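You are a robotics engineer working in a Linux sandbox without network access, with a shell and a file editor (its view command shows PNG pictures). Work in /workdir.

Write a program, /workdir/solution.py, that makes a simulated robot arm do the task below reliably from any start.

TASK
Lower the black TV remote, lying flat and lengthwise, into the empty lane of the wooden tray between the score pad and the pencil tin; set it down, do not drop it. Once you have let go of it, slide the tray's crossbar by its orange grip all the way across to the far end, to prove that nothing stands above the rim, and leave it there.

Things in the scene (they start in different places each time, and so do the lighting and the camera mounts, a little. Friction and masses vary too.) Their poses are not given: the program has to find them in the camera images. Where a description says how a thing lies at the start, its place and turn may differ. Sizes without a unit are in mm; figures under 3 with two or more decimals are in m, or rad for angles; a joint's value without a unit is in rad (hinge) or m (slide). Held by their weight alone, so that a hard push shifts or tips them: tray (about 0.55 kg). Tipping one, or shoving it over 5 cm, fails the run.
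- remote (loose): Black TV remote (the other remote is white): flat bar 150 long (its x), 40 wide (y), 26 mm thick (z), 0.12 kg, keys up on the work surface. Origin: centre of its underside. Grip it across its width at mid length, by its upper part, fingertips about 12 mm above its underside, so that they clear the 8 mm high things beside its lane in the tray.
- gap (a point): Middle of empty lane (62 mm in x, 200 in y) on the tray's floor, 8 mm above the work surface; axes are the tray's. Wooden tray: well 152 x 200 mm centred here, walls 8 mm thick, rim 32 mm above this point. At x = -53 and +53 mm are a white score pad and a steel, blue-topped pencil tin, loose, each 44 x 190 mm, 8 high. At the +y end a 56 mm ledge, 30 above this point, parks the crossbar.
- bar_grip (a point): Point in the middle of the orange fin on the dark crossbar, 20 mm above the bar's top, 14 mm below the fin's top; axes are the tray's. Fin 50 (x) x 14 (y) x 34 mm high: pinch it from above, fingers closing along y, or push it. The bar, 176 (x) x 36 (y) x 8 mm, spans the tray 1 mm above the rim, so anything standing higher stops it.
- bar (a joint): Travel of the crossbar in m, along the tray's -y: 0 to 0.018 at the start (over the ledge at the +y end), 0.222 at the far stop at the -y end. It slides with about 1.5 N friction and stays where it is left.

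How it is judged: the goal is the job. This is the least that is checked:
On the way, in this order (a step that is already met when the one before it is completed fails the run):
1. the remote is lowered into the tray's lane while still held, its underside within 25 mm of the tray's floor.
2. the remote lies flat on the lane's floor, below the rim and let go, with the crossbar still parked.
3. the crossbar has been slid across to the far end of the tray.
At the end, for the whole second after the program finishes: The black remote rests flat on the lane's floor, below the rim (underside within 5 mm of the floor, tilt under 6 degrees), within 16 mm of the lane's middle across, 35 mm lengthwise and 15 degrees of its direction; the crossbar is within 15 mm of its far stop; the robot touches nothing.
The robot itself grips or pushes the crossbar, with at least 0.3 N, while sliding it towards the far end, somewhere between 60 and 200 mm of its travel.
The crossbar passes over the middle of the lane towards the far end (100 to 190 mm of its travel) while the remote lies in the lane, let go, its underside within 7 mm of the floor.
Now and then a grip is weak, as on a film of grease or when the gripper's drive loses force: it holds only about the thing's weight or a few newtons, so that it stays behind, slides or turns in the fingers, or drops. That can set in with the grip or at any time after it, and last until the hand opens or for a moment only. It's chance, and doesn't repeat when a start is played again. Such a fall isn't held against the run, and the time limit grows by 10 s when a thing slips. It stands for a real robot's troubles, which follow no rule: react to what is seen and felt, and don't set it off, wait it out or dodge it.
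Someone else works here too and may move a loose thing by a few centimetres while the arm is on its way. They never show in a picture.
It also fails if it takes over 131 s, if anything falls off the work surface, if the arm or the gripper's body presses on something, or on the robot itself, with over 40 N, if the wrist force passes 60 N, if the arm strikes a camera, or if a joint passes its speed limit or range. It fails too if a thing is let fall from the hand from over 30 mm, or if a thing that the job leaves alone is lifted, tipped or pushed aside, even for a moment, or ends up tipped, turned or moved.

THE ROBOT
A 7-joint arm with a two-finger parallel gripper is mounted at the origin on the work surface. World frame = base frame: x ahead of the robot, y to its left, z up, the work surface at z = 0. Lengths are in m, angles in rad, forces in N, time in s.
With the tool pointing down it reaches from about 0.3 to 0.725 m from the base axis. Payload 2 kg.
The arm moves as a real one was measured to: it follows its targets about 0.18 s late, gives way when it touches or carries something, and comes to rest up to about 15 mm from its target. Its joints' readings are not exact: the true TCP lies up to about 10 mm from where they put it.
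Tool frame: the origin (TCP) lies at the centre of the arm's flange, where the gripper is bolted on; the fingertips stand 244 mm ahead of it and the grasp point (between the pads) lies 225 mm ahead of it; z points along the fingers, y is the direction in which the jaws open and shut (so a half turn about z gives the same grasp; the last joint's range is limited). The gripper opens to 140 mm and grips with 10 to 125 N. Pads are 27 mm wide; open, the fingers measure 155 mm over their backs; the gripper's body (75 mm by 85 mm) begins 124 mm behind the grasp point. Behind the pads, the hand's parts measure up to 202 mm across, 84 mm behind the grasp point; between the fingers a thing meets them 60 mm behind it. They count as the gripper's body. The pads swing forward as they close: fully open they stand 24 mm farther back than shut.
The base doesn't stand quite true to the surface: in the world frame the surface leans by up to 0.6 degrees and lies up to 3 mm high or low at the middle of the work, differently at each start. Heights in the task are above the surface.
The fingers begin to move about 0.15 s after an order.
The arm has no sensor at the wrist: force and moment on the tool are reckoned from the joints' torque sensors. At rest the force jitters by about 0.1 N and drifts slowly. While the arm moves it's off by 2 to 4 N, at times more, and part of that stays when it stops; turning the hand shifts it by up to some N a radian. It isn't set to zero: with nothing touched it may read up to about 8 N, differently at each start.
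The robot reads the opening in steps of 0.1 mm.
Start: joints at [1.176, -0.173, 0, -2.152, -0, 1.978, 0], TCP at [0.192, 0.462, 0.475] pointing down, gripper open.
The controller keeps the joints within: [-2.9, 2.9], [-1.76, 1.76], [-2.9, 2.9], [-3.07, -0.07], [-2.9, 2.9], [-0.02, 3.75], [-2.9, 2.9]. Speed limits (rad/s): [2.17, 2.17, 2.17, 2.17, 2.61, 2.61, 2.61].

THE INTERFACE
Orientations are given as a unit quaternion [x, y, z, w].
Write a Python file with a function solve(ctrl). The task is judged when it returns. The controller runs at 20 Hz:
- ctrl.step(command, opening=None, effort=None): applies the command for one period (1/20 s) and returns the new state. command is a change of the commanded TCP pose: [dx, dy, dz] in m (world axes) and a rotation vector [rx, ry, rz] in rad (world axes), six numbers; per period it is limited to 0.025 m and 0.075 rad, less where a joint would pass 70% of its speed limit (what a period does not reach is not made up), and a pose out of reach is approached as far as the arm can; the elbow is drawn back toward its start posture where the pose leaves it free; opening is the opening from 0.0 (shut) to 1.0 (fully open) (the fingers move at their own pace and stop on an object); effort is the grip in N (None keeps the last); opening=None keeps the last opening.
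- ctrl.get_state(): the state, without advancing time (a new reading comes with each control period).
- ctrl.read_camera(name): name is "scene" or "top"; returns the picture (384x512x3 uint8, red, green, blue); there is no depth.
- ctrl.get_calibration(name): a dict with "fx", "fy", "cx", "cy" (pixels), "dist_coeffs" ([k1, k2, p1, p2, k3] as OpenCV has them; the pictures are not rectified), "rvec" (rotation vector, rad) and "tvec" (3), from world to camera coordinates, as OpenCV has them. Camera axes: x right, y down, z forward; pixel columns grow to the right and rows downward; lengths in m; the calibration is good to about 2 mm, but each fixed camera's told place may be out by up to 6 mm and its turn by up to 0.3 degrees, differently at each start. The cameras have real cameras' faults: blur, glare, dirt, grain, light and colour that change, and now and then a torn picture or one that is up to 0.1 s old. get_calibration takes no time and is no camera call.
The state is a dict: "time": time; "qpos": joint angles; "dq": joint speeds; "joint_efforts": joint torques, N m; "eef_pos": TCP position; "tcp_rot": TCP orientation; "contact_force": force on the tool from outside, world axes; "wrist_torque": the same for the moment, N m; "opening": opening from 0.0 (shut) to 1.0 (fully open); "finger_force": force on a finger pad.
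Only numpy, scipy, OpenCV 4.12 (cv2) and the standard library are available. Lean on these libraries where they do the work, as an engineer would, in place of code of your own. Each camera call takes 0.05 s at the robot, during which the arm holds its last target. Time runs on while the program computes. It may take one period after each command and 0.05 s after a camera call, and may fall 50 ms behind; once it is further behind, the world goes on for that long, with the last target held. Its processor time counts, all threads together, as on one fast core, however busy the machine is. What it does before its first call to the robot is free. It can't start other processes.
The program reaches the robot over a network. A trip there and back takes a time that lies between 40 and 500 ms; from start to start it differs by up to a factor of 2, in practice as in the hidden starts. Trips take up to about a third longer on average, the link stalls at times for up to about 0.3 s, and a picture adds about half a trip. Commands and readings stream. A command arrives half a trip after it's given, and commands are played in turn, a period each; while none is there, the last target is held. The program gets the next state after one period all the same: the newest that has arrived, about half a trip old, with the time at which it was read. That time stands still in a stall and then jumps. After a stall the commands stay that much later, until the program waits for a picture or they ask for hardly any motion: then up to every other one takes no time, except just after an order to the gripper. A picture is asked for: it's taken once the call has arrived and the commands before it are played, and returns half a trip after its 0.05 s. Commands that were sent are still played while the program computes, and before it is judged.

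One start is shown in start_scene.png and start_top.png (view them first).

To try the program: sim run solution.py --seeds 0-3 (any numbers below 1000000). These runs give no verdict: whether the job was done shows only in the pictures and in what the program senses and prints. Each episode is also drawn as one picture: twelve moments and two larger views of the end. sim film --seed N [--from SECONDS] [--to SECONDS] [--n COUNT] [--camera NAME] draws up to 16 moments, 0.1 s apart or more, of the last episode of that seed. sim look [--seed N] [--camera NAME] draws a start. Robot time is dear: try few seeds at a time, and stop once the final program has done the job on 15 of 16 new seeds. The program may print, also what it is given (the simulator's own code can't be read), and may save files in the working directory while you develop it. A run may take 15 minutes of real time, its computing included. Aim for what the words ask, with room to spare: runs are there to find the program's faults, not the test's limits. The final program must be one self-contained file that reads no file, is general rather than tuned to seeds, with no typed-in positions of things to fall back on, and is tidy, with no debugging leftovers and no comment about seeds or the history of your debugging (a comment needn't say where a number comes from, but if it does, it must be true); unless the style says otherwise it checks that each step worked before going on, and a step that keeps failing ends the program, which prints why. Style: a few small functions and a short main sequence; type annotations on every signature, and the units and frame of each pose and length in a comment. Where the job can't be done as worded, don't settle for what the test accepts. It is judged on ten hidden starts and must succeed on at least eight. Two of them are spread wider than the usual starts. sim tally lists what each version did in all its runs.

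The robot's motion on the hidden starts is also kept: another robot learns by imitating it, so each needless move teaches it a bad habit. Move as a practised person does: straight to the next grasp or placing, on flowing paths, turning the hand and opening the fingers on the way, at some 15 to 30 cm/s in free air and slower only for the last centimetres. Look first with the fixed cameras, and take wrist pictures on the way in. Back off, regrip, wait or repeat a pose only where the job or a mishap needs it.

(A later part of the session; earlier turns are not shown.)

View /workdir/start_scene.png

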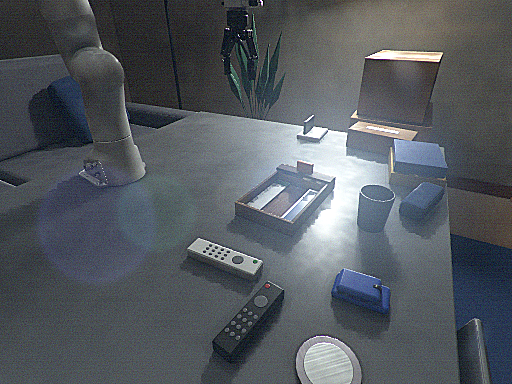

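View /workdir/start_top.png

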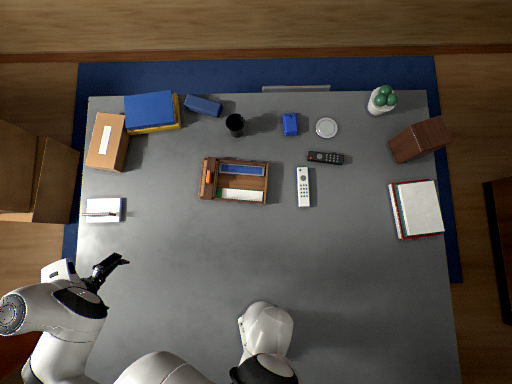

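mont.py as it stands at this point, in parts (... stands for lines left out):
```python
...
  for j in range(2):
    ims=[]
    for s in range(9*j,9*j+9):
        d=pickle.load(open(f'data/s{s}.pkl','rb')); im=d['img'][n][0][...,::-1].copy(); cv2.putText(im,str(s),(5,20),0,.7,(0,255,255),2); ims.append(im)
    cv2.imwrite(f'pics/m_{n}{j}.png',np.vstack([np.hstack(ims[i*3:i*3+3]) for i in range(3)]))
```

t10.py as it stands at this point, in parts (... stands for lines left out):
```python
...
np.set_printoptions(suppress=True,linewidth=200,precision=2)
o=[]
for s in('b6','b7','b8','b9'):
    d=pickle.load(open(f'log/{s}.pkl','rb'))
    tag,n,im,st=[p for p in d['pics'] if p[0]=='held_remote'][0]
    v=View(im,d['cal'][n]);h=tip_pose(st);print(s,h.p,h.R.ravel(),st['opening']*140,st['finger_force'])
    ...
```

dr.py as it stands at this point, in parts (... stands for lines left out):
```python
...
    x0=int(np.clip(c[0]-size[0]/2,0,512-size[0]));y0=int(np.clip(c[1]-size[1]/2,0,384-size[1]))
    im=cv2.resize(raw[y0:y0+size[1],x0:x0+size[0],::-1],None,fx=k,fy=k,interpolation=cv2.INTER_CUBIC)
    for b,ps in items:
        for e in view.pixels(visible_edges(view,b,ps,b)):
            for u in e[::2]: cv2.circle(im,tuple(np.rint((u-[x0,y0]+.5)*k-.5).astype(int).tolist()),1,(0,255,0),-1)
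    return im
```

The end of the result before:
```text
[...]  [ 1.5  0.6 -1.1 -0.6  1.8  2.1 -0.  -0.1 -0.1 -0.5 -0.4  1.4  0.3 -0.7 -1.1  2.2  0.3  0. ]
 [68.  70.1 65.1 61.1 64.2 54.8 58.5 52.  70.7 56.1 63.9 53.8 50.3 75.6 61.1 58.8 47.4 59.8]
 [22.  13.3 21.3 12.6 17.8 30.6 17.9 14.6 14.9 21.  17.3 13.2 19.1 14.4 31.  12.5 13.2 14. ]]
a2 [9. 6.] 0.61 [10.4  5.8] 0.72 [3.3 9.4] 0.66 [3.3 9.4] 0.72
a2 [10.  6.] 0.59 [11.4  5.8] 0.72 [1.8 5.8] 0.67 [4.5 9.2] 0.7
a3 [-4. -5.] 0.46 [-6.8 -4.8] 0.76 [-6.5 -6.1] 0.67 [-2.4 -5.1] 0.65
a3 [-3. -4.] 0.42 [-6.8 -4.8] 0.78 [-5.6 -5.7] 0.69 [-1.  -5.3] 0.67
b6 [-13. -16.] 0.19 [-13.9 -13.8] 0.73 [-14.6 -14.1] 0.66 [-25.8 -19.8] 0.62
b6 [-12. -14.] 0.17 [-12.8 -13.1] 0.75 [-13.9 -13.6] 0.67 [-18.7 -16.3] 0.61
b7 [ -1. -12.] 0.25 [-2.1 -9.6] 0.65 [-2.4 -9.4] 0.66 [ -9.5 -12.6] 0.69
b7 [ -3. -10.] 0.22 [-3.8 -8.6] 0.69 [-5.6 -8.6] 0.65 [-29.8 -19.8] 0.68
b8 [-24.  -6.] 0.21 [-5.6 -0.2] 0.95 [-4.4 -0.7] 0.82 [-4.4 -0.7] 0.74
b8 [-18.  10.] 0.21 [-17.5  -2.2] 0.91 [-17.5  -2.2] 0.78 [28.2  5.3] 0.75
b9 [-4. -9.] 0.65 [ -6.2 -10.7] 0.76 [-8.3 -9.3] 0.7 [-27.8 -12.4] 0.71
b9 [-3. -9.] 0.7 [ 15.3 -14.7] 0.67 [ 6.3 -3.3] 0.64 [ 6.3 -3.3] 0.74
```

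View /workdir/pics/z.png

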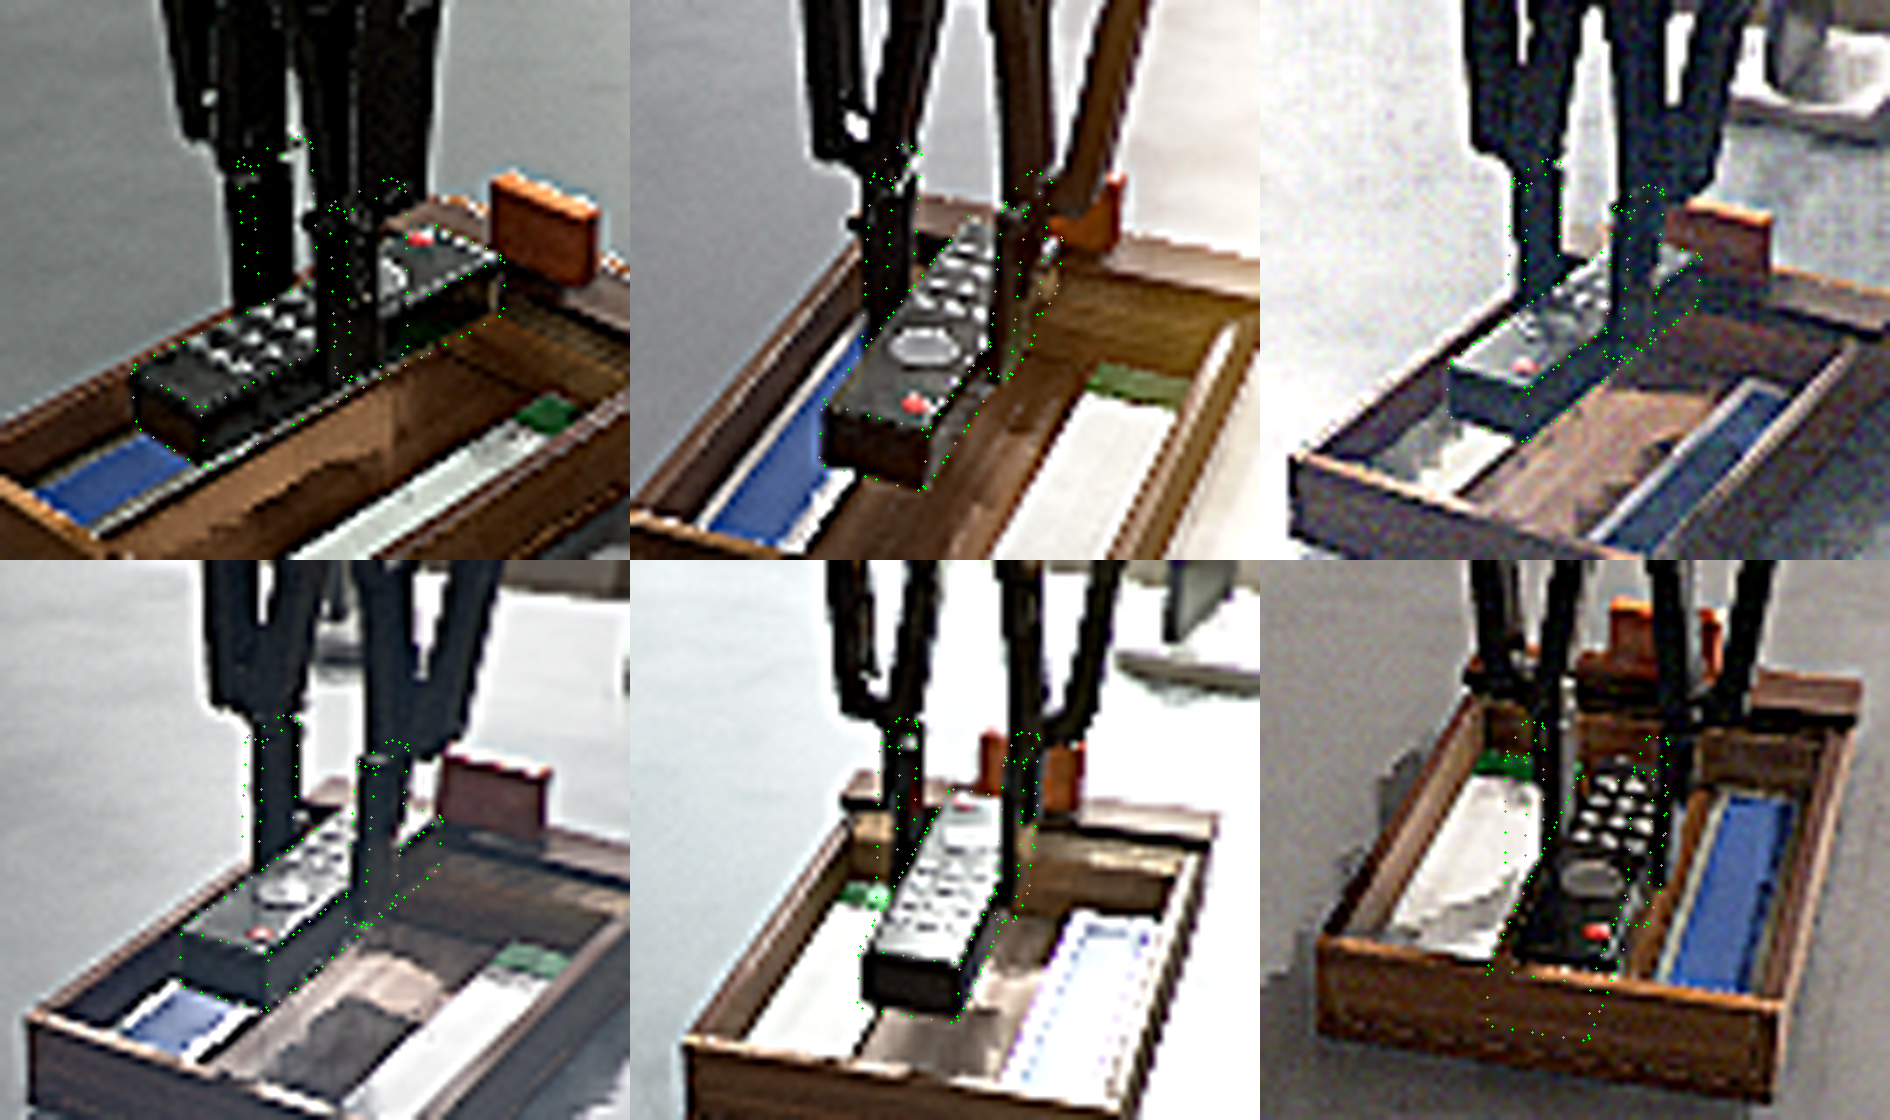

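```bash
cd /workdir; python3 pl.py b9; python3 - <<'E'
import pickle,cv2,numpy as np
d=pickle.load(open('log/b8.pkl','rb'));P=[p for p in d['pics'] if p[0]=='held_remote'][:2]
cv2.imwrite('pics/z.png',np.hstack([cv2.resize(p[2][100:230,220:350,::-1],None,fx=6,fy=6,interpolation=cv2.INTER_CUBIC) for p in P]))
print([(p[3]['eef_pos'],p[3]['time']) for p in P])
E
```

View /workdir/pics/p.png

View /workdir/pics/z.png

```text
[(array([0.50126904, 0.12273385, 0.31411177]), 12.0833), (array([0.5012985 , 0.12279838, 0.31408246]), 12.725)]
```

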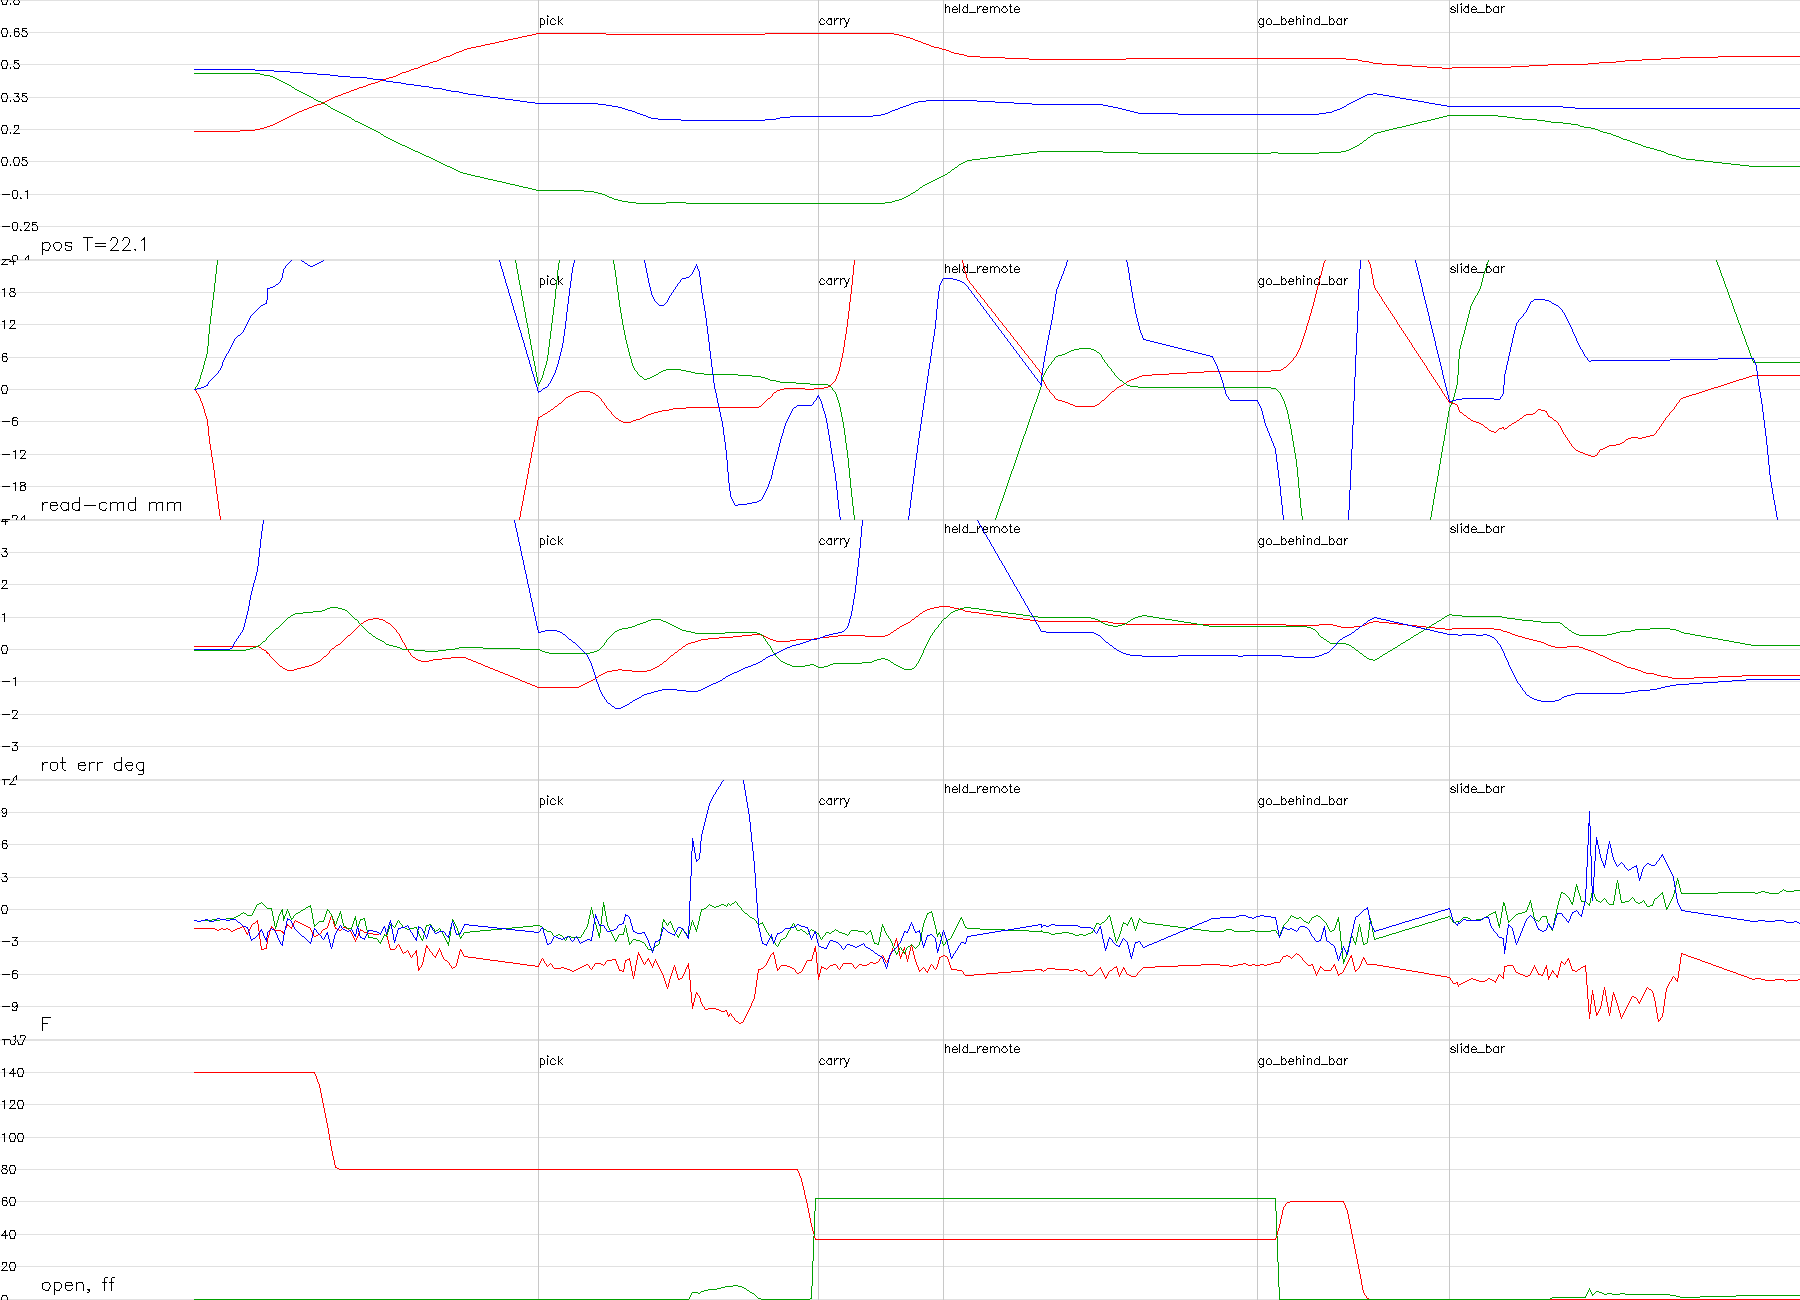

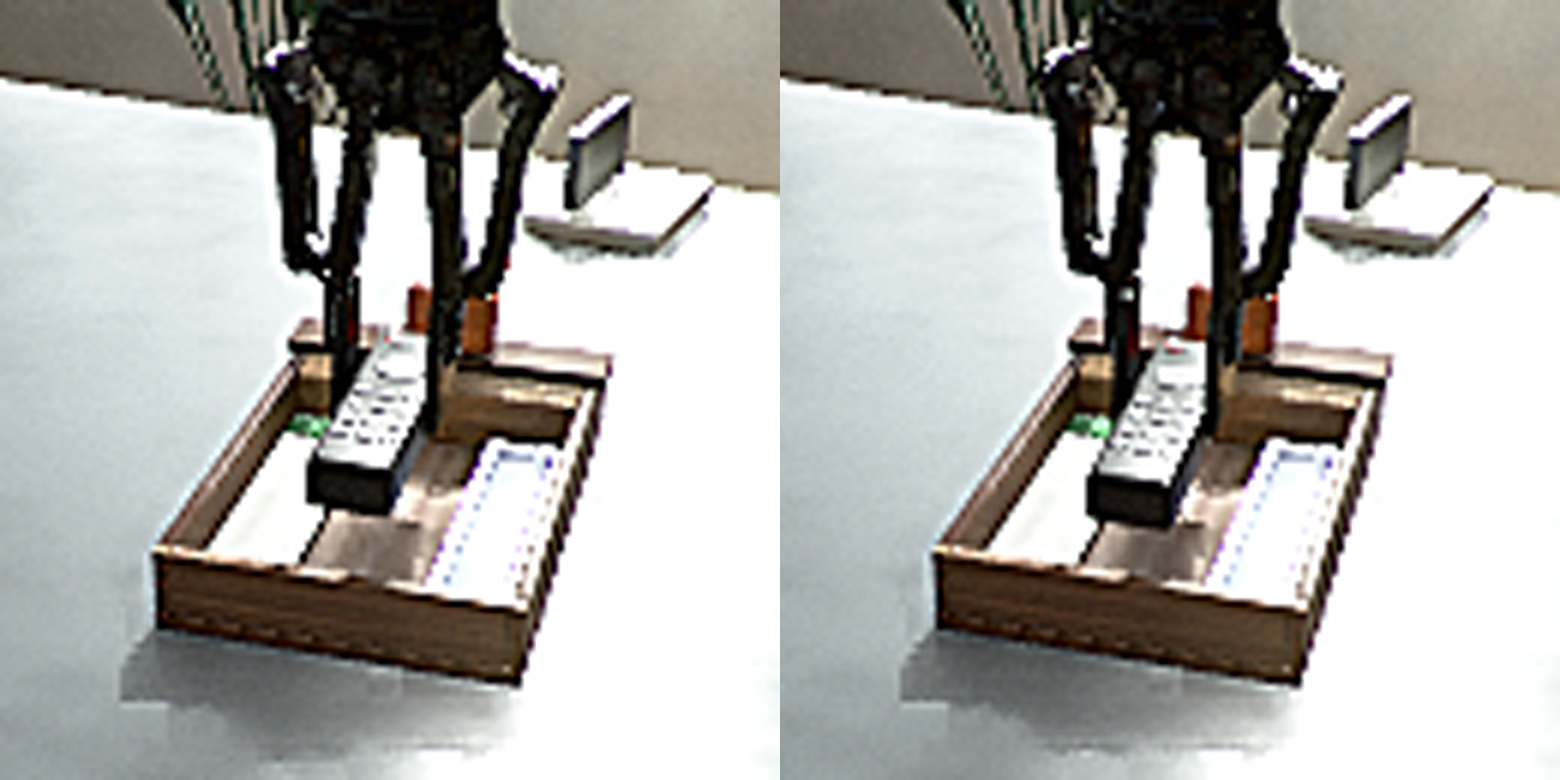

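```bash
cd /workdir; cp solution.py v1.py; python3 - <<'E'
t=open('solution.py').read()
head=t[:t.index('# The hand. Its')]
head=head.replace('from typing import Any, Callable, Sequence','from typing import Any, Callable, Sequence')
body='''# The hand. Its "tip" is the point on the tool axis where the shut fingertips stand.
TIP = np.array([0.0, 0.0, 0.244])  # tool frame
STROKE = 0.140
PICK_WIDTH = 0.080     # opening with which the remote is approached
RELEASE_WIDTH = 0.060
HELD_WIDTHS = (0.033, 0.046)  # openings that mean the remote is between the pads
GRIP_FORCE = 60.0
TOUCH_FORCE = 0.3      # on a finger pad
GRIP_HEIGHT = 0.013    # fingertips above the remote's underside
STICTION = 0.002       # by which the arm stops short of its target

FAST, SLOW, CREEP = 0.28, 0.12, 0.03  # m/s
ACCELERATION = 0.6     # m/s^2
TURN_RATE = 1.15       # rad/s

# Tray frame: the axes of the task, origin on the work surface under the lane's middle.
FLOOR, RIM, BAR_TOP = 0.008, 0.040, 0.049  # z
BAR_PARKED, BAR_STOP = 0.129, -0.083       # y of the bar: middle of its start range, far stop
FIN_TO_TIP = 0.0205    # y from the fin's middle to the tip while the fingers push it


def boxes(*rows: Sequence[float]) -> Array:
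    """A shape made of boxes, each given as (x0, x1, y0, y1, z0, z1), mm in the thing's frame."""
    return np.reshape(rows, (-1, 3, 2)) / 1000


TRAY = boxes((-84, -76, -100, 156, 0, 40), (76, 84, -100, 156, 0, 40),  # side walls
             (-84, 84, -108, -100, 0, 40), (-84, 84, 156, 164, 0, 40),  # end walls
             (-76, 76, 100, 156, 0, 38),                                # ledge
             (-75, -31, -95, 95, 8, 16), (31, 75, -95, 95, 8, 16))      # pad and tin
BAR = boxes((-88, 88, -18, 18, 41, 49), (-25, 25, -7, 7, 49, 83))
REMOTE = boxes((-74, 74, -19, 19, 0, 25))  # its edges are rounded, so it looks a little smaller
FINGERS = boxes((-14, 14, 20, 30, -80, 0), (-14, 14, -30, -20, -80, 0))  # about the tip, gripping


class Failure(Exception):
    """A step has failed for good."""


class Mishap(Exception):
    """The remote has to be picked up again, near where it was last known."""


class Lost(Mishap):
    """The remote has to be looked for with both cameras before it is picked up again."""


'''
pose=t[t.index('@dataclass(frozen=True)'):t.index('def turns')]+'''Body = tuple[Array, Pose]  # a shape and where it stands


'''+t[t.index('def turns'):t.index('KEYS = Face')]
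see='''KEYS = Face(paint_keys, (72, 14), 27.5, cell=2, grain=14, weights=(1, 1))
KEYS_COARSE = Face(paint_keys, (72, 16), 27.5, cell=4, grain=28, weights=(1, 1))
WOOD = Face(paint_wood, (108, 186), 25, cell=5, grain=200, weights=(0, 1))
SPOT_SCORE, TRAY_SCORE, REMOTE_SCORE = 0.42, 0.4, 0.7  # least scores that count as found


def correlate(view: View, face: Face, pose: Pose, reach: float) -> tuple[Array, Array]:
    """A grid of shifts (x, y, 0) up to reach in the pose's axes, and how well the face fits at each."""
    margin = round(reach / face.cell)
    size = np.array(face.pattern.shape[1::-1]) + 2 * margin
    corner = pose.world(np.r_[(1 - size) / 2 * face.cell, face.height])
    warp = view.projection @ np.vstack([np.c_[pose.R[:, :2] * face.cell, corner], UP])
    patch = cv2.warpPerspective(view.tones, warp, size.tolist(), borderMode=cv2.BORDER_REPLICATE,
                                flags=cv2.INTER_LINEAR | cv2.WARP_INVERSE_MAP)
    axis = np.arange(-margin, margin + 1) * face.cell
    return (np.stack(np.meshgrid(axis, axis, 0), -1).reshape(-1, 3),
            cv2.matchTemplate(face.detail(patch), face.pattern, cv2.TM_CCOEFF_NORMED).ravel())


def spot(view: View, face: Face, reach: float) -> Pose | None:
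    """Search for a face in any turn, within reach of the middle of the arm's range."""
    best, least = None, SPOT_SCORE
    for rot in turns("z", 177, 6):
        pose = Pose(np.array([0.5, 0.0, 0.0]), rot)
        shifts, scores = correlate(view, face, pose, reach)
        if scores.max() > least:
            best, least = Pose(pose.world(shifts[scores.argmax()]), rot), scores.max()
    return best


def visible_edges(view: View, body: Body, others: Sequence[Body]) -> Array:
    """A body's edges in 20 mm pieces of five world points, less those that it or others hide."""
    pieces = []
    for box, axis in itertools.product(body[0], range(3)):
        (start, end), side, other = np.roll(box, -axis, 0)
        count = 5 * max(1, round((end - start) / 0.02))
        along = start + (np.arange(count) + 0.5) / count * (end - start)
        pieces.append(np.roll(np.stack(np.meshgrid(side, other, along), -1), axis + 1, -1).reshape(-1, 5, 3))
    edges = body[1].world(np.concatenate(pieces))
    for shape, pose in (body, *others):
        points = pose.local(edges)[:, :, None, :, None]
        crossings = (shape + [3e-4, -3e-4] - points) / (pose.local(view.eye)[:, None] - points)
        edges = edges[~(crossings.max(4).min(3) > crossings.min(4).max(3).clip(0)).any((1, 2))]
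    return edges


def edge_scores(view: View, body: Body, others: Sequence[Body], trials: Array) -> Array:
    """The contrast along a body's edges after each trial move (own x, own y, yaw)."""
    pose, edges = body[1], visible_edges(view, body, others)
    if not len(edges):
        return np.zeros(len(trials))
    pixels, middles = view.pixels(edges), edges[:, 2]
    runs = pixels[:, -1] - pixels[:, 0]
    lengths = np.linalg.norm(runs, axis=1, keepdims=True)
    normals = runs[:, ::-1] * [1, -1] / lengths
    # Quarter pixels by which each trial moves each piece across itself.
    rates = [np.sum((view.pixels(middles + 1e-3 * way) - pixels[:, 2]) * normals, 1) / 1e-3
             for way in (pose.R[:, 0], pose.R[:, 1], np.cross(UP, middles - pose.p))]
    moves = np.rint(4 * trials @ rates).astype(int)
    half = abs(moves).max() + 3
    probes = pixels[:, None] + np.arange(-half, half + 1)[:, None, None] / 4 * normals[:, None, None]
    colours = cv2.remap(view.colours, probes.reshape(len(edges), -1, 2).astype(np.float32), None,
                        cv2.INTER_LINEAR, borderMode=cv2.BORDER_REPLICATE)
    profiles = cv2.blur(colours.reshape(len(edges), -1, 5, 3).mean(2), (3, 1))
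    contrast = np.linalg.norm(np.gradient(profiles, 0.25, axis=1), axis=2)
    merit = np.sqrt(contrast + 0.01) * lengths / lengths.sum()
    return merit[np.arange(len(edges)), moves + half].sum(1)


def bar_body(tray: Pose, bar_y: float) -> Body:
    return BAR, Pose(tray.world([0, bar_y, 0]), tray.R)


def find_tray(view: View, tray: Pose, reach: float, bar_y: float = BAR_PARKED) -> Pose | None:
    """The tray as this camera places it, within reach of a guess; bar_y is in the tray frame."""
    for span, count in ((reach, round(reach / 0.0015)), (0.002, 4)):
        axis = np.linspace(-span, span, 2 * count + 1)
        trials = np.stack(np.meshgrid(axis, axis, 3 * np.linspace(-span, span, 13)), -1).reshape(-1, 3)
        scores = edge_scores(view, (TRAY, tray), [bar_body(tray, bar_y)], trials)
        x, y, yaw = trials[scores.argmax()]
        tray = Pose(tray.world([x, y, 0]), Rotation.from_rotvec(yaw * UP).as_matrix() @ tray.R)
    return tray if scores.max() > TRAY_SCORE else None


def find_bar(view: View, tray: Pose, guess_y: float, reach: float) -> float:
    """The bar's y in the tray frame."""
    trials = np.arange(-reach, reach, 0.0005)[:, None] * [0, 1, 0]
    return guess_y + trials[edge_scores(view, bar_body(tray, guess_y), [], trials).argmax(), 1]


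def find_remote(view: View, guess: Pose, reach: float, rotations: Array,
                others: Sequence[Body] = ()) -> tuple[float, Pose]:
    """Score and pose of the remote near a guess. Glare hides its keys and shade its edges, so both count."""
    found = []
    for turn in rotations:
        pose = Pose(guess.p, guess.R @ turn)
        shifts, scores = correlate(view, KEYS, pose, reach)
        scores = scores + edge_scores(view, (REMOTE, pose), others, shifts)
        doubt = 0.4 * Rotation.from_matrix(turn).magnitude()
        found.append((scores.max() - doubt, Pose(pose.world(shifts[scores.argmax()]), pose.R)))
    return max(found, key=lambda item: item[0])


def find_fallen(side: View, top: View, in_top: Pose, offset: Array, others: Sequence[Body]) -> tuple[float, Pose]:
    """Score and pose, in the side view, of a remote that may lie aslant and on top of something.

    It is where the two cameras' rays meet; offset leads from the top camera's placing to the side's.
    """
    def along_ray(view: View, pose: Pose) -> Array:
        ray = view.eye - pose.p - KEYS.height * UP
        return ray / ray[2]

    guess, down = in_top.moved(offset), along_ray(top, in_top)
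    slants = (turns("z", 3, 3)[:, None] @ turns("y", 20, 5)).reshape(-1, 3, 3)
    score, remote = max((find_remote(side, guess.moved(z * down), 0.02, slants, others)
                         for z in (0.005, 0.02, 0.035)), key=lambda item: item[0])
    ray = along_ray(side, remote)
    rise = np.linalg.lstsq(np.c_[ray, -down], guess.p - remote.p, rcond=None)[0][0]
    return score, remote.moved(ray * max(rise, -remote.p[2]))


'''
mov=t[t.index('# ---------------------------------------------------------------- moving'):t.index('# ---------------------------------------------------------------- the job')]
mov=mov.replace('''        return not HELD_WIDTHS[0] < self.width < HELD_WIDTHS[1]''','''        return self.width < HELD_WIDTHS[0]''')
mov=mov.replace('''    def rise(self, height: float, width: float | None = None) -> None:
        self.move([self.target.p + height * UP], FAST, width=width)
''','''    def shift(self, offset: Array, speed: float = FAST) -> None:
        self.move([self.target.p + offset], speed)
''')
a=mov.index('    def see('); b=mov.index('    def grip_rotation')
mov=mov[:a]+'''    def see(self, find: Callable[[View], Any]) -> Any:
        """What `find` makes of a scene picture, or of a second one if it finds nothing; else None."""
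        found = find(self.look("scene"))
        return find(self.look("scene")) if found is None else found

'''+mov[b:]
job='''# ---------------------------------------------------------------- the job

@dataclass
class Scene:
    """Tray and remote as the scene camera places them, with z counted from the work surface.

    The shifts lead to the mean of both cameras, the better guess of where the arm meets them.
    """
    tray: Pose
    remote: Pose
    tray_shift: Array
    remote_shift: Array
    eye: Array  # the scene camera's place
    bar_y: float = BAR_PARKED  # tray frame

    def tray_bodies(self) -> list[Body]:
        return [(TRAY, self.tray), bar_body(self.tray, self.bar_y)]

    def lane(self, height: float) -> Pose:
        """The remote's pose along the lane's middle at this height, the way round that it is now."""
        along = self.tray.R[:, 1] * np.copysign(1, self.tray.R[:, 1] @ self.remote.R[:, 0])
        return Pose(self.tray.world(height * UP), np.c_[along, np.cross(UP, along), UP])

    def centred(self, across: float, lengthwise: float) -> bool:
        """Whether the remote is within these distances of the lane's middle."""
        return bool(np.all(abs(self.tray.local(self.remote.p)[:2]) < (across, lengthwise)))


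def survey(arm: Arm, fallen: bool) -> Scene:
    """Find tray and remote with both cameras."""
    for _ in range(TRIES):
        top, side = arm.look("top"), arm.look("scene")
        tray_top, remote_top = spot(top, WOOD, 0.42), spot(top, KEYS_COARSE, 0.55)
        tray = tray_top and find_tray(side, tray_top, 0.025)
        if not (tray and remote_top):
            continue
        if fallen:
            score, remote = find_fallen(side, top, remote_top, tray.p - tray_top.p, [(TRAY, tray)])
            remote_shift = (tray_top.p - tray.p) / 2
        else:
            score, remote = find_remote(side, remote_top, 0.026, turns("z", 6, 1.5))
            remote_shift = (remote_top.p - remote.p) / 2
        if score > REMOTE_SCORE:
            return Scene(tray, remote, (tray_top.p - tray.p) / 2, remote_shift, side.eye)
    raise Failure("the cameras do not show the " + ("remote with its keys up" if tray else "tray"))


def approach(arm: Arm, scene: Scene) -> None:
    """Stop just short of the remote, out of the camera's line of sight, and see if it has been moved."""
    def find(view: View) -> Pose | None:
        score, remote = find_remote(view, scene.remote, 0.06, turns("z", 24, 2), scene.tray_bodies())
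        return remote if score > REMOTE_SCORE else None

    away = (scene.remote.p - scene.eye) * [1, 1, 0]
    hover = scene.remote.p + scene.remote_shift + 0.05 * away / np.linalg.norm(away) + 0.08 * UP
    start = np.r_[arm.target.p[:2], max(arm.target.p[2], hover[2] + 0.03)]
    arch = 0.15 * np.linalg.norm(hover - start) * UP
    arm.move([start, hover + 0.3 * (start - hover) * [1, 1, 0] + arch, hover], FAST,
             rot=arm.grip_rotation(scene.remote), width=PICK_WIDTH)
    remote = arm.see(find)
    if not remote:
        raise Lost("the remote is no longer where it was")
    scene.remote = remote


def pick(arm: Arm, scene: Scene) -> Pose:
    """Grip the remote; returns the hand's pose at that moment."""
    remote = scene.remote.moved(scene.remote_shift)
    rot = arm.grip_rotation(remote)
    if arm.surface is None:
        # Cameras and joints leave the height too uncertain for this grip: feel for the surface.
        arm.move([remote.p + 0.075 * UP, remote.p + 0.008 * UP], 0.15, CREEP, rot, until=arm.touching)
        touched = arm.touching() or arm.move([remote.p - 0.06 * UP], CREEP, until=arm.touching)
        surface = arm.hand.p[2] + swing(PICK_WIDTH)
        if not touched or abs(surface) > 0.018:
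            raise Mishap("the fingertips did not come down on the work surface")
        arm.surface = surface
        arm.move([remote.p + (surface + GRIP_HEIGHT + STICTION) * UP], 0.15)
    else:
        grip = remote.world(GRIP_HEIGHT * UP) + arm.surface * UP
        arm.move([grip + 0.06 * remote.R[:, 2], grip], SLOW, rot=rot, until=arm.touching)
    arm.hold(0.2)
    arm.hold(2.0, width=0.0, until=lambda: arm.pad_force > GRIP_FORCE / 2 or arm.empty())
    if arm.empty() or arm.width > HELD_WIDTHS[1] or arm.pad_force < GRIP_FORCE / 2:
        raise Mishap("the fingers have no firm hold of the remote")
    return arm.hand


def carry(arm: Arm, scene: Scene, hang: float) -> None:
    """Bring the remote, which hangs this far below the tip, just above the rim over the lane."""
    start, remote = arm.target, scene.remote
    lane = scene.lane(arm.surface + hang + RIM + 0.015).moved(scene.tray_shift)
    over = np.r_[start.p[:2], max(lane.p[2], start.p[2] + 0.03)]
    middle = (over + lane.p) / 2
    middle[0] -= 2 * max(0.0, middle[0] - 0.55)  # far out, bow toward the base, away from clutter
    slipped = arm.move([over + 0.03 * UP, middle + 0.02 * UP, lane.p + 0.04 * UP, lane.p], FAST,
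                       rot=arm.grip_rotation(lane), until=arm.empty)
    if not slipped:
        arm.hold(0.55, until=arm.empty)
    turned = arm.hand.R @ start.R.T @ remote.R
    if arm.empty():
        along = np.arctan2(turned[1, 0], turned[0, 0]) * UP
        scene.remote = Pose(arm.hand.p * [1, 1, 0] - scene.remote_shift, Rotation.from_rotvec(along).as_matrix())
        raise (Lost if scene.centred(0.16, 0.2) else Mishap)("the remote slipped out of the fingers")
    scene.remote = Pose(lane.p, arm.target.R @ start.R.T @ remote.R)


def look_at_held(arm: Arm, scene: Scene, height: Callable[[], float]) -> None:
    """Place tray and held remote from one picture; the remote may have swivelled between the pads."""
    def find(view: View) -> Pose | None:
        tray = find_tray(view, scene.tray, 0.004)
        if not tray:
            return None
        scene.tray, hand = tray, arm.hand.moved(-scene.tray_shift - arm.surface * UP)
        guess = Pose(np.r_[hand.p[:2], height()], hand.R * np.sign(np.diag(hand.R.T @ scene.remote.R)))
        others = [(FINGERS, hand), *scene.tray_bodies()]
        score, remote = find_remote(view, guess, 0.026, turns("y", 20, 4), others)
        return remote if score > REMOTE_SCORE else None

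    remote = arm.see(find)
    if arm.empty():
        raise Lost("the remote slipped out of the fingers")
    if not remote:
        raise Failure("the camera does not show the remote in the fingers")
    scene.remote = remote


def set_down(arm: Arm, scene: Scene, hang: float) -> None:
    """Lower the remote until it bears on the lane's floor, in the middle, and let go."""
    for _ in range(TRIES):
        look_at_held(arm, scene, lambda: arm.hand.p[2] - arm.surface - hang)
        lane, remote = scene.lane(FLOOR), scene.remote
        rot = lane.R @ remote.R.T @ arm.target.R if remote.R[2, 2] < np.cos(0.11) else arm.target.R
        goal = np.r_[(arm.target.p + lane.p - remote.p)[:2], arm.surface + hang + FLOOR]
        arm.move([goal + 0.04 * UP, goal + 0.006 * UP], SLOW, CREEP, rot, until=arm.empty)
        for depth in (0.014, 0.006, 0.006):
            arm.move([arm.target.p - depth * UP], CREEP, until=arm.empty)
            arm.hold(0.25)
            look_at_held(arm, scene, lambda: FLOOR)
            bearing = arm.hand.p[2] - arm.target.p[2] > 2 * STICTION
            if bearing:
                break
        if bearing and scene.centred(0.008, 0.02):
            arm.move([np.r_[arm.target.p[:2], arm.hand.p[2] + STICTION]], SLOW)
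            arm.hold(0.35, width=RELEASE_WIDTH)
            return
        arm.shift(0.035 * UP)
        arm.hold(0.55)
    raise Failure("the remote does not come to rest in the middle of the lane")


def go_behind_bar(arm: Arm, scene: Scene) -> None:
    """Hop over the fin with the fingers shut, and check that the remote lies in the lane."""
    def find(view: View) -> float | None:
        scene.tray = find_tray(view, scene.tray, 0.012) or scene.tray
        score, scene.remote = find_remote(view, scene.lane(FLOOR), 0.036, turns("z", 8, 2), scene.tray_bodies())
        in_lane = score > REMOTE_SCORE and scene.centred(0.013, 0.028)
        return find_bar(view, scene.tray, BAR_PARKED, 0.01) if in_lane else None

    behind = scene.tray.world([0, BAR_PARKED + FIN_TO_TIP + 0.026, arm.surface + BAR_TOP + 0.012])
    behind += scene.tray_shift
    apex = arm.surface + 0.145
    arm.move([np.r_[arm.target.p[:2], apex], np.r_[behind[:2], apex], behind], FAST, width=0.0)
    bar_y = arm.see(find)
    if bar_y is None:
        raise Lost("the remote does not lie flat in the lane")
    scene.bar_y = bar_y


def slide_bar(arm: Arm, scene: Scene) -> None:
    """Push the fin to the far stop. The fingertips lean on the bar, so that the tray stays put."""
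    def find(view: View) -> float | None:
        tray = find_tray(view, scene.tray, 0.025, BAR_STOP)
        return tray and find_bar(view, tray, BAR_STOP + 0.015, 0.025)

    ahead, start, first = -scene.tray.R[:, 1], arm.target.p, len(arm.states)
    leaning = np.r_[start[:2], arm.surface + BAR_TOP - 0.007]
    arm.move([start + 0.035 * ahead], 0.06, 0.06)
    arm.move([start + 0.045 * ahead, leaning + 0.05 * ahead, leaning + 0.07 * ahead], 0.09, 0.09)
    arm.move([leaning + 0.19 * ahead], SLOW, SLOW)
    touches = [tip_pose(state).p for state in arm.states[first:] if state["finger_force"] > TOUCH_FORCE]
    if not touches:
        raise Failure("the fingers did not meet the crossbar's grip")
    left = (touches[0] - arm.target.p) @ ahead + scene.bar_y - BAR_STOP
    for _ in range(TRIES):
        arm.shift((left + 0.004) * ahead, SLOW)
        end = arm.target.p
        arm.shift(0.07 * UP - 0.02 * ahead)
        bar_y = arm.see(find)
        if bar_y is None:
            raise Failure("the camera does not show the tray")
        if bar_y - BAR_STOP < 0.008:
            return
        arm.move([end - 0.008 * ahead], SLOW)
        left = bar_y - BAR_STOP + 0.008
    raise Failure("the crossbar does not reach the far stop")


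def place_remote(arm: Arm) -> Scene:
    """Get the remote into the lane and the hand behind the bar, picking it up again after a mishap."""
    home = arm.target
    scene = survey(arm, fallen=False)
    for _ in range(TRIES):
        try:
            approach(arm, scene)
            hang = pick(arm, scene).p[2] - arm.surface - scene.remote.p[2]
            carry(arm, scene, hang)
            set_down(arm, scene, hang)
            go_behind_bar(arm, scene)
            return scene
        except Mishap as mishap:
            print(f"Mishap: {mishap}.")
            arm.hold(0.35, width=PICK_WIDTH)
            if isinstance(mishap, Lost):  # get out of the top camera's way
                arm.move([np.r_[arm.target.p[:2], home.p[2]], home.p], FAST, rot=home.R)
                scene = survey(arm, fallen=True)
    raise Failure(f"the remote is not in the lane after {TRIES} tries")


def solve(ctrl: Any) -> None:
    arm = Arm(ctrl)
    try:
        scene = place_remote(arm)
        slide_bar(arm, scene)
        print("Done: the remote lies in the lane and the crossbar is at the far end.")
    except Failure as failure:
        print(f"Stopped: {failure}.")
'''
open('solution.py','w').write(head+body+pose+see+mov+job)
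E
sed -i 's/visible_edges(view,b,ps,b)/visible_edges(view,(b,ps),[])/' dr.py
cat > t12.py <<'E'
import solution as S
from dr import *
import pickle,time
np.set_printoptions(suppress=True,linewidth=200,precision=2)
f=lambda p:np.r_[p.p*1000,np.degrees([np.arctan2(p.R[1,0],p.R[0,0]),np.arcsin(p.R[2,0])])].round(1)
rng=np.random.default_rng(0)
for s in range(18):
    d=pickle.load(open(f'data/s{s}.pkl','rb'));t0=time.process_time()
    top=View(d['img']['top'][0],d['cal']['top']);sc=View(d['img']['scene'][0],d['cal']['scene'])
    tt=spot(top,WOOD,.42);rt=spot(top,KEYS_COARSE,.55);t1=time.process_time()
    ts=find_tray(sc,tt,.025);t2=time.process_time();q,rs=find_remote(sc,rt,.026,turns('z',6,1.5));t3=time.process_time()
    q2,r2=find_remote(sc,rs.moved(np.r_[rng.uniform(-.03,.03,2),0]),.06,turns('z',24,2),[(TRAY,ts),bar_body(ts,.129)]);t4=time.process_time()
    q3,_=find_remote(sc,rs.moved(np.array([-.17,0,0])),.06,turns('z',24,2),[(TRAY,ts)]);t5=time.process_time()
    q4,r4=find_fallen(sc,top,rt,ts.p-tt.p,[(TRAY,ts)]);t6=time.process_time()
    print(s,f(ts)[[0,1,3]],(f(ts)-f(tt))[[0,1,3]],(f(rs)-f(rt))[[0,1,3]],np.array([q,q2,q3,q4]),(f(r2)-f(rs))[[0,1,3]],(f(r4)-f(rs)),np.diff([t0,t1,t2,t3,t4,t5,t6]))
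E
python3 t12.py
cat > t13.py <<'E'
from dr import *
import pickle,time
np.set_printoptions(suppress=True,linewidth=200,precision=1)
f=lambda p:np.r_[p.p*1000,np.degrees([np.arctan2(p.R[1,0],p.R[0,0]),np.arcsin(p.R[2,0])])].round(1)
for s in('a2','a3','b6','b7','b8','b9'):
    d=pickle.load(open(f'log/{s}.pkl','rb'));top=View(d['pics'][0][2],d['cal']['top']);sc=View(d['pics'][1][2],d['cal']['scene'])
    tt=spot(top,WOOD,.42);ts=find_tray(sc,tt,.025);sh=(tt.p-ts.p)/2
    for tag,n,im,st in [p for p in d['pics'] if p[0] in('held_remote','over','over2') and p[1]=='scene'][:2]:
        v=View(im,d['cal'][n]);h=tip_pose(st).moved(-sh);hang={'a2':12.8,'a3':13.3,'b6':19.8,'b7':17,'b8':15.3,'b9':16.8}[s]/1000
        g=Pose(h.p-[0,0,hang],h.R*([1,-1,-1] if s in('a2','b8','b9') else [-1,1,-1]))
        if s=='a3': g=Pose(g.p,max([g.R,g.R*[-1,-1,1]],key=lambda R:-R[1,0]))
        t=find_tray(v,ts,.004);t0=time.process_time()
        O=[(FINGERS,h),(TRAY,t),bar_body(t,.129)]
        q,r=find_remote(v,g,.026,turns('y',20,4),O)
        print(s,'%.2f'%q,(g.local(r.p)*1e3),f(r)[3:],f(t)-f(ts),'%.2f'%(time.process_time()-t0),np.array([find_remote(v,Pose(g.p,g.R@R),.026,[np.eye(3)],O)[0]*100 for R in turns('y',20,4)]).round())
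    if s[0]=='b':
      P=[p for p in d['pics'] if p[0]=='survey'][2:]
      for a,b in zip(P[::2],P[1::2]):
        top=View(a[2],d['cal']['top']);sc=View(b[2],d['cal']['scene']);tt=spot(top,WOOD,.42);rt=spot(top,KEYS_COARSE,.55)
        t=tt and find_tray(sc,tt,.025)
        if not(t and rt): print('  none',t,rt);continue
        q,r=find_fallen(sc,top,rt,t.p-tt.p,[(TRAY,t)]);print('   fallen %.2f'%q,t.local(r.p)*1e3,f(r)[3:])
E
python3 t13.py
```

```text
0 [536.6 153.  -19.6] [-14.3   6.5   1.4] [-10.2   5.7  -1.5] [1.19 1.16 0.31 1.19] [-0.1  0.   0. ] [ 0.5 -1.2  0.   1.5  0. ] [0.96 0.31 0.1  0.18 0.14 0.21]
1 [531.7  79.8 -10. ] [  7.  -12.5  -1. ] [  5.2 -11.7   0. ] [1.44 1.3  0.27 1.34] [ 1.5 -0.8  2. ] [ 1.9 -0.6  0.4  0.   0. ] [1.   0.17 0.1  0.27 0.14 0.21]
2 [450.2 -22.3 -16. ] [-8.2 -2.4 -1. ] [-6.3  0.5 -1.5] [1.39 1.27 0.33 1.26] [ 0.2 -0.3  0. ] [-0.6 -1.7  0.6 -1.5  0. ] [1.04 0.35 0.09 0.18 0.18 0.26]
3 [558.5  12.1   3.7] [-0.9 -1.   0.7] [ 4.4 -0.5  0. ] [1.32 1.28 0.22 1.23] [0.5 0.9 0. ] [-2.4 -0.8  0.   3.   5. ] [1.12 0.15 0.11 0.3  0.19 0.29]
4 [455.7  61.7  -1.8] [-2.   9.4  1.2] [0.6 5.6 0. ] [1.37 1.26 0.33 1.26] [0.  0.8 0. ] [0.1 1.  0.  0.  0. ] [1.08 0.15 0.11 0.27 0.14 0.23]
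5 [577.8  57.2  -8.4] [ 1.9 -6.7  0.6] [ 4.4 -5.7  1.5] [1.26 1.18 0.35 1.11] [ 0.7 -1.2  0. ] [1.7 0.2 0.  1.5 0. ] [1.12 0.27 0.14 0.2  0.18 0.27]
6 [485.5 150.8  -5.1] [-1.9  9.9 -2.1] [-0.5  6.3  1.5] [1.24 1.12 0.3  1.16] [ 0.2  0.4 -2. ] [-0.7  0.1  0.  -1.5  0. ] [1.04 0.14 0.08 0.3  0.15 0.23]
7 [564.7 139.5 -11.3] [-2.4  3.3 -2.3] [-0.3  2.9  0. ] [1.15 1.1  0.27 1.12] [ 0.4 -1.   0. ] [-0.9 -0.1  0.   0.   0. ] [1.07 0.21 0.1  0.26 0.15 0.22]
8 [502.6 120.1  11.7] [ 7.3 -5.7  2.7] [ 6.  -1.8 -1.5] [1.44 1.4  0.29 1.23] [-0.1 -0.1  0. ] [ 1.2 -3.2  2.9  1.5  0. ] [1.11 0.16 0.11 0.28 0.16 0.27]
9 [512.9  98.6  11.1] [-12.5   3.5   2.1] [-10.   -0.7   1.5] [1.27 1.31 0.35 1.2 ] [ 1.  -1.4  0. ] [ 0.5 -0.8  0.  -1.5  0. ] [1.09 0.22 0.13 0.23 0.17 0.25]
10 [559.  104.2 -14.5] [1.6 5.7 0.5] [2.3 3.8 0. ] [1.43 1.33 0.25 1.4 ] [-0.3  0.4  0. ] [0.  0.1 0.  0.  0. ] [1.09 0.16 0.11 0.27 0.16 0.24]
11 [493.1 130.2 -18.1] [ 4.3 -8.   2.9] [ 4.7 -9.   0. ] [1.17 1.17 0.28 1.1 ] [0.9 1.3 0. ] [0.2 1.4 0.1 0.  0. ] [1.1  0.3  0.13 0.17 0.17 0.26]
12 [427.2 203.4   7.1] [  6.8 -11.8  -1.9] [ 2.4 -3.8  3. ] [1.17 1.17 0.29 1.03] [0.1 0.3 0. ] [ 6.9 -0.3  5.8 -3.  -5. ] [1.12 0.18 0.14 0.33 0.2  0.32]
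13 [638.2 139.7  -9.8] [-6.1 -4.5 -0.8] [-4.4 -0.9  0. ] [1.57 1.38 0.25 1.52] [-0.7 -0.2  0. ] [ 0.6 -1.2  1.4  0.   0. ] [1.11 0.28 0.11 0.18 0.16 0.26]
14 [669.5  68.7  14.8] [ 2.1 -2.  -0.2] [-2.  -0.3  0. ] [1.26 1.25 0.64 1.17] [ 0.6 -0.8  0. ] [ 2.1 -2.5  1.8  0.   0. ] [1.1  0.15 0.11 0.3  0.19 0.28]
15 [543.6 235.2 -18. ] [  2.5 -11.4   3. ] [ 3.9 -9.2  1.5] [1.36 1.39 0.23 1.19] [0.6 0.  0. ] [-0.3 -1.   0.2  1.5  0. ] [1.12 0.18 0.11 0.29 0.16 0.24]
16 [563.9 -56.3   5.1] [5.6 5.7 2.1] [4.5 9.2 1.5] [1.18 1.22 0.23 1.15] [-0.1 -1.   0. ] [ 2.4 -1.1  1.9  1.5  0. ] [1.08 0.18 0.13 0.25 0.18 0.27]
17 [544.7  89.2  -5.4] [ 9.3 -6.4  3.6] [10.1 -6.6  0. ] [1.28 1.34 0.27 1.32] [-0.9 -0.3  0. ] [-1.1 -0.1  0.2  0.   0. ] [1.11 0.25 0.12 0.2  0.17 0.25]
a2 1.31 [12.  2.  0.] [72.5 -0.8] [-0.6 -0.3  0.   0.3  0. ] 0.13 [ 66.  70.  71.  89. 107. 131.  90.  70.  58.  53.  51.]
a2 1.29 [12.  2. -0.] [72.4 -0.6] [ 0.   0.   0.  -0.1  0. ] 0.04 [ 66.  70.  70.  91. 109. 129.  95.  72.  58.  54.  52.]
a3 1.14 [-4. -4. -0.] [-87.   -0.6] [0.  0.5 0.  0.1 0. ] 0.12 [ 60.  67.  70.  76.  91. 114.  79.  67.  62.  63.  60.]
a3 1.13 [-4. -4. -0.] [-87.    0.2] [0.  0.5 0.  0.1 0. ] 0.04 [ 58.  68.  70.  76.  85. 113.  75.  71.  63.  66.  61.]
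b6 0.86 [ -8. -12.   0.] [-97.   -0.2] [-0.1 -0.5  0.  -0.3  0. ] 0.15 [55. 53. 60. 65. 70. 86. 75. 77. 70. 64. 59.]
b6 0.92 [ -8. -12.   0.] [-96.9  -0.2] [ 0.5 -0.1  0.   0.   0. ] 0.04 [53. 57. 57. 63. 68. 92. 73. 73. 75. 68. 67.]
   fallen 1.13 [1.  1.5 9.7] [-93.   0.]
   fallen 1.13 [-6.1  9.9  9.1] [-90.   0.]
   fallen 0.96 [-0.8  7.5 11.3] [-102.    0.]
b7 0.85 [ -0. -10.  -0.] [-101.    -0.6] [-0.1 -0.4  0.   0.1  0. ] 0.14 [50. 48. 51. 56. 67. 85. 65. 72. 72. 64. 61.]
b7 0.91 [-2. -8. -0.] [-100.9   -0.6] [ 0.9 -0.6  0.  -0.1  0. ] 0.04 [50. 48. 53. 60. 71. 91. 68. 78. 73. 67. 67.]
   fallen 1.11 [-1.   2.6 11.5] [-99.   0.]
   fallen 0.99 [-13.5  47.3  39.8] [-96. -15.]
   fallen 1.10 [ 2.4 10.5  9.2] [-96.   0.]
b8 1.16 [-2.  2.  0.] [102.1   1. ] [-0.4  1.8  0.   0.3  0. ] 0.11 [ 72.  75.  81.  87.  96. 116. 103.  87.  74.  80.  77.]
b8 1.12 [-14.   0.   0.] [102.1   1. ] [-0.4  1.8  0.   0.3  0. ] 0.04 [ 82.  82.  82.  89.  98. 112.  98.  81.  78.  81.  58.]
   fallen 1.20 [-1.2  0.4  6.9] [93.  0.]
   fallen 1.25 [-8.1 14.5  7.3] [102.   0.]
   fallen 1.28 [-2.  17.  27.1] [105.  10.]
b9 1.41 [-2. -4.  0.] [-78.5  -1. ] [ 0.1 -0.4  0.  -0.1  0. ] 0.12 [ 76.  74.  78.  87. 100. 141. 106.  97.  71.  78.  80.]
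b9 1.21 [ 0. -4.  0.] [-79.2  -0.9] [ 0.6 -0.2  0.  -0.2  0. ] 0.03 [ 79.  83.  86.  83.  91. 121. 110. 104.  88.  87.  94.]
```

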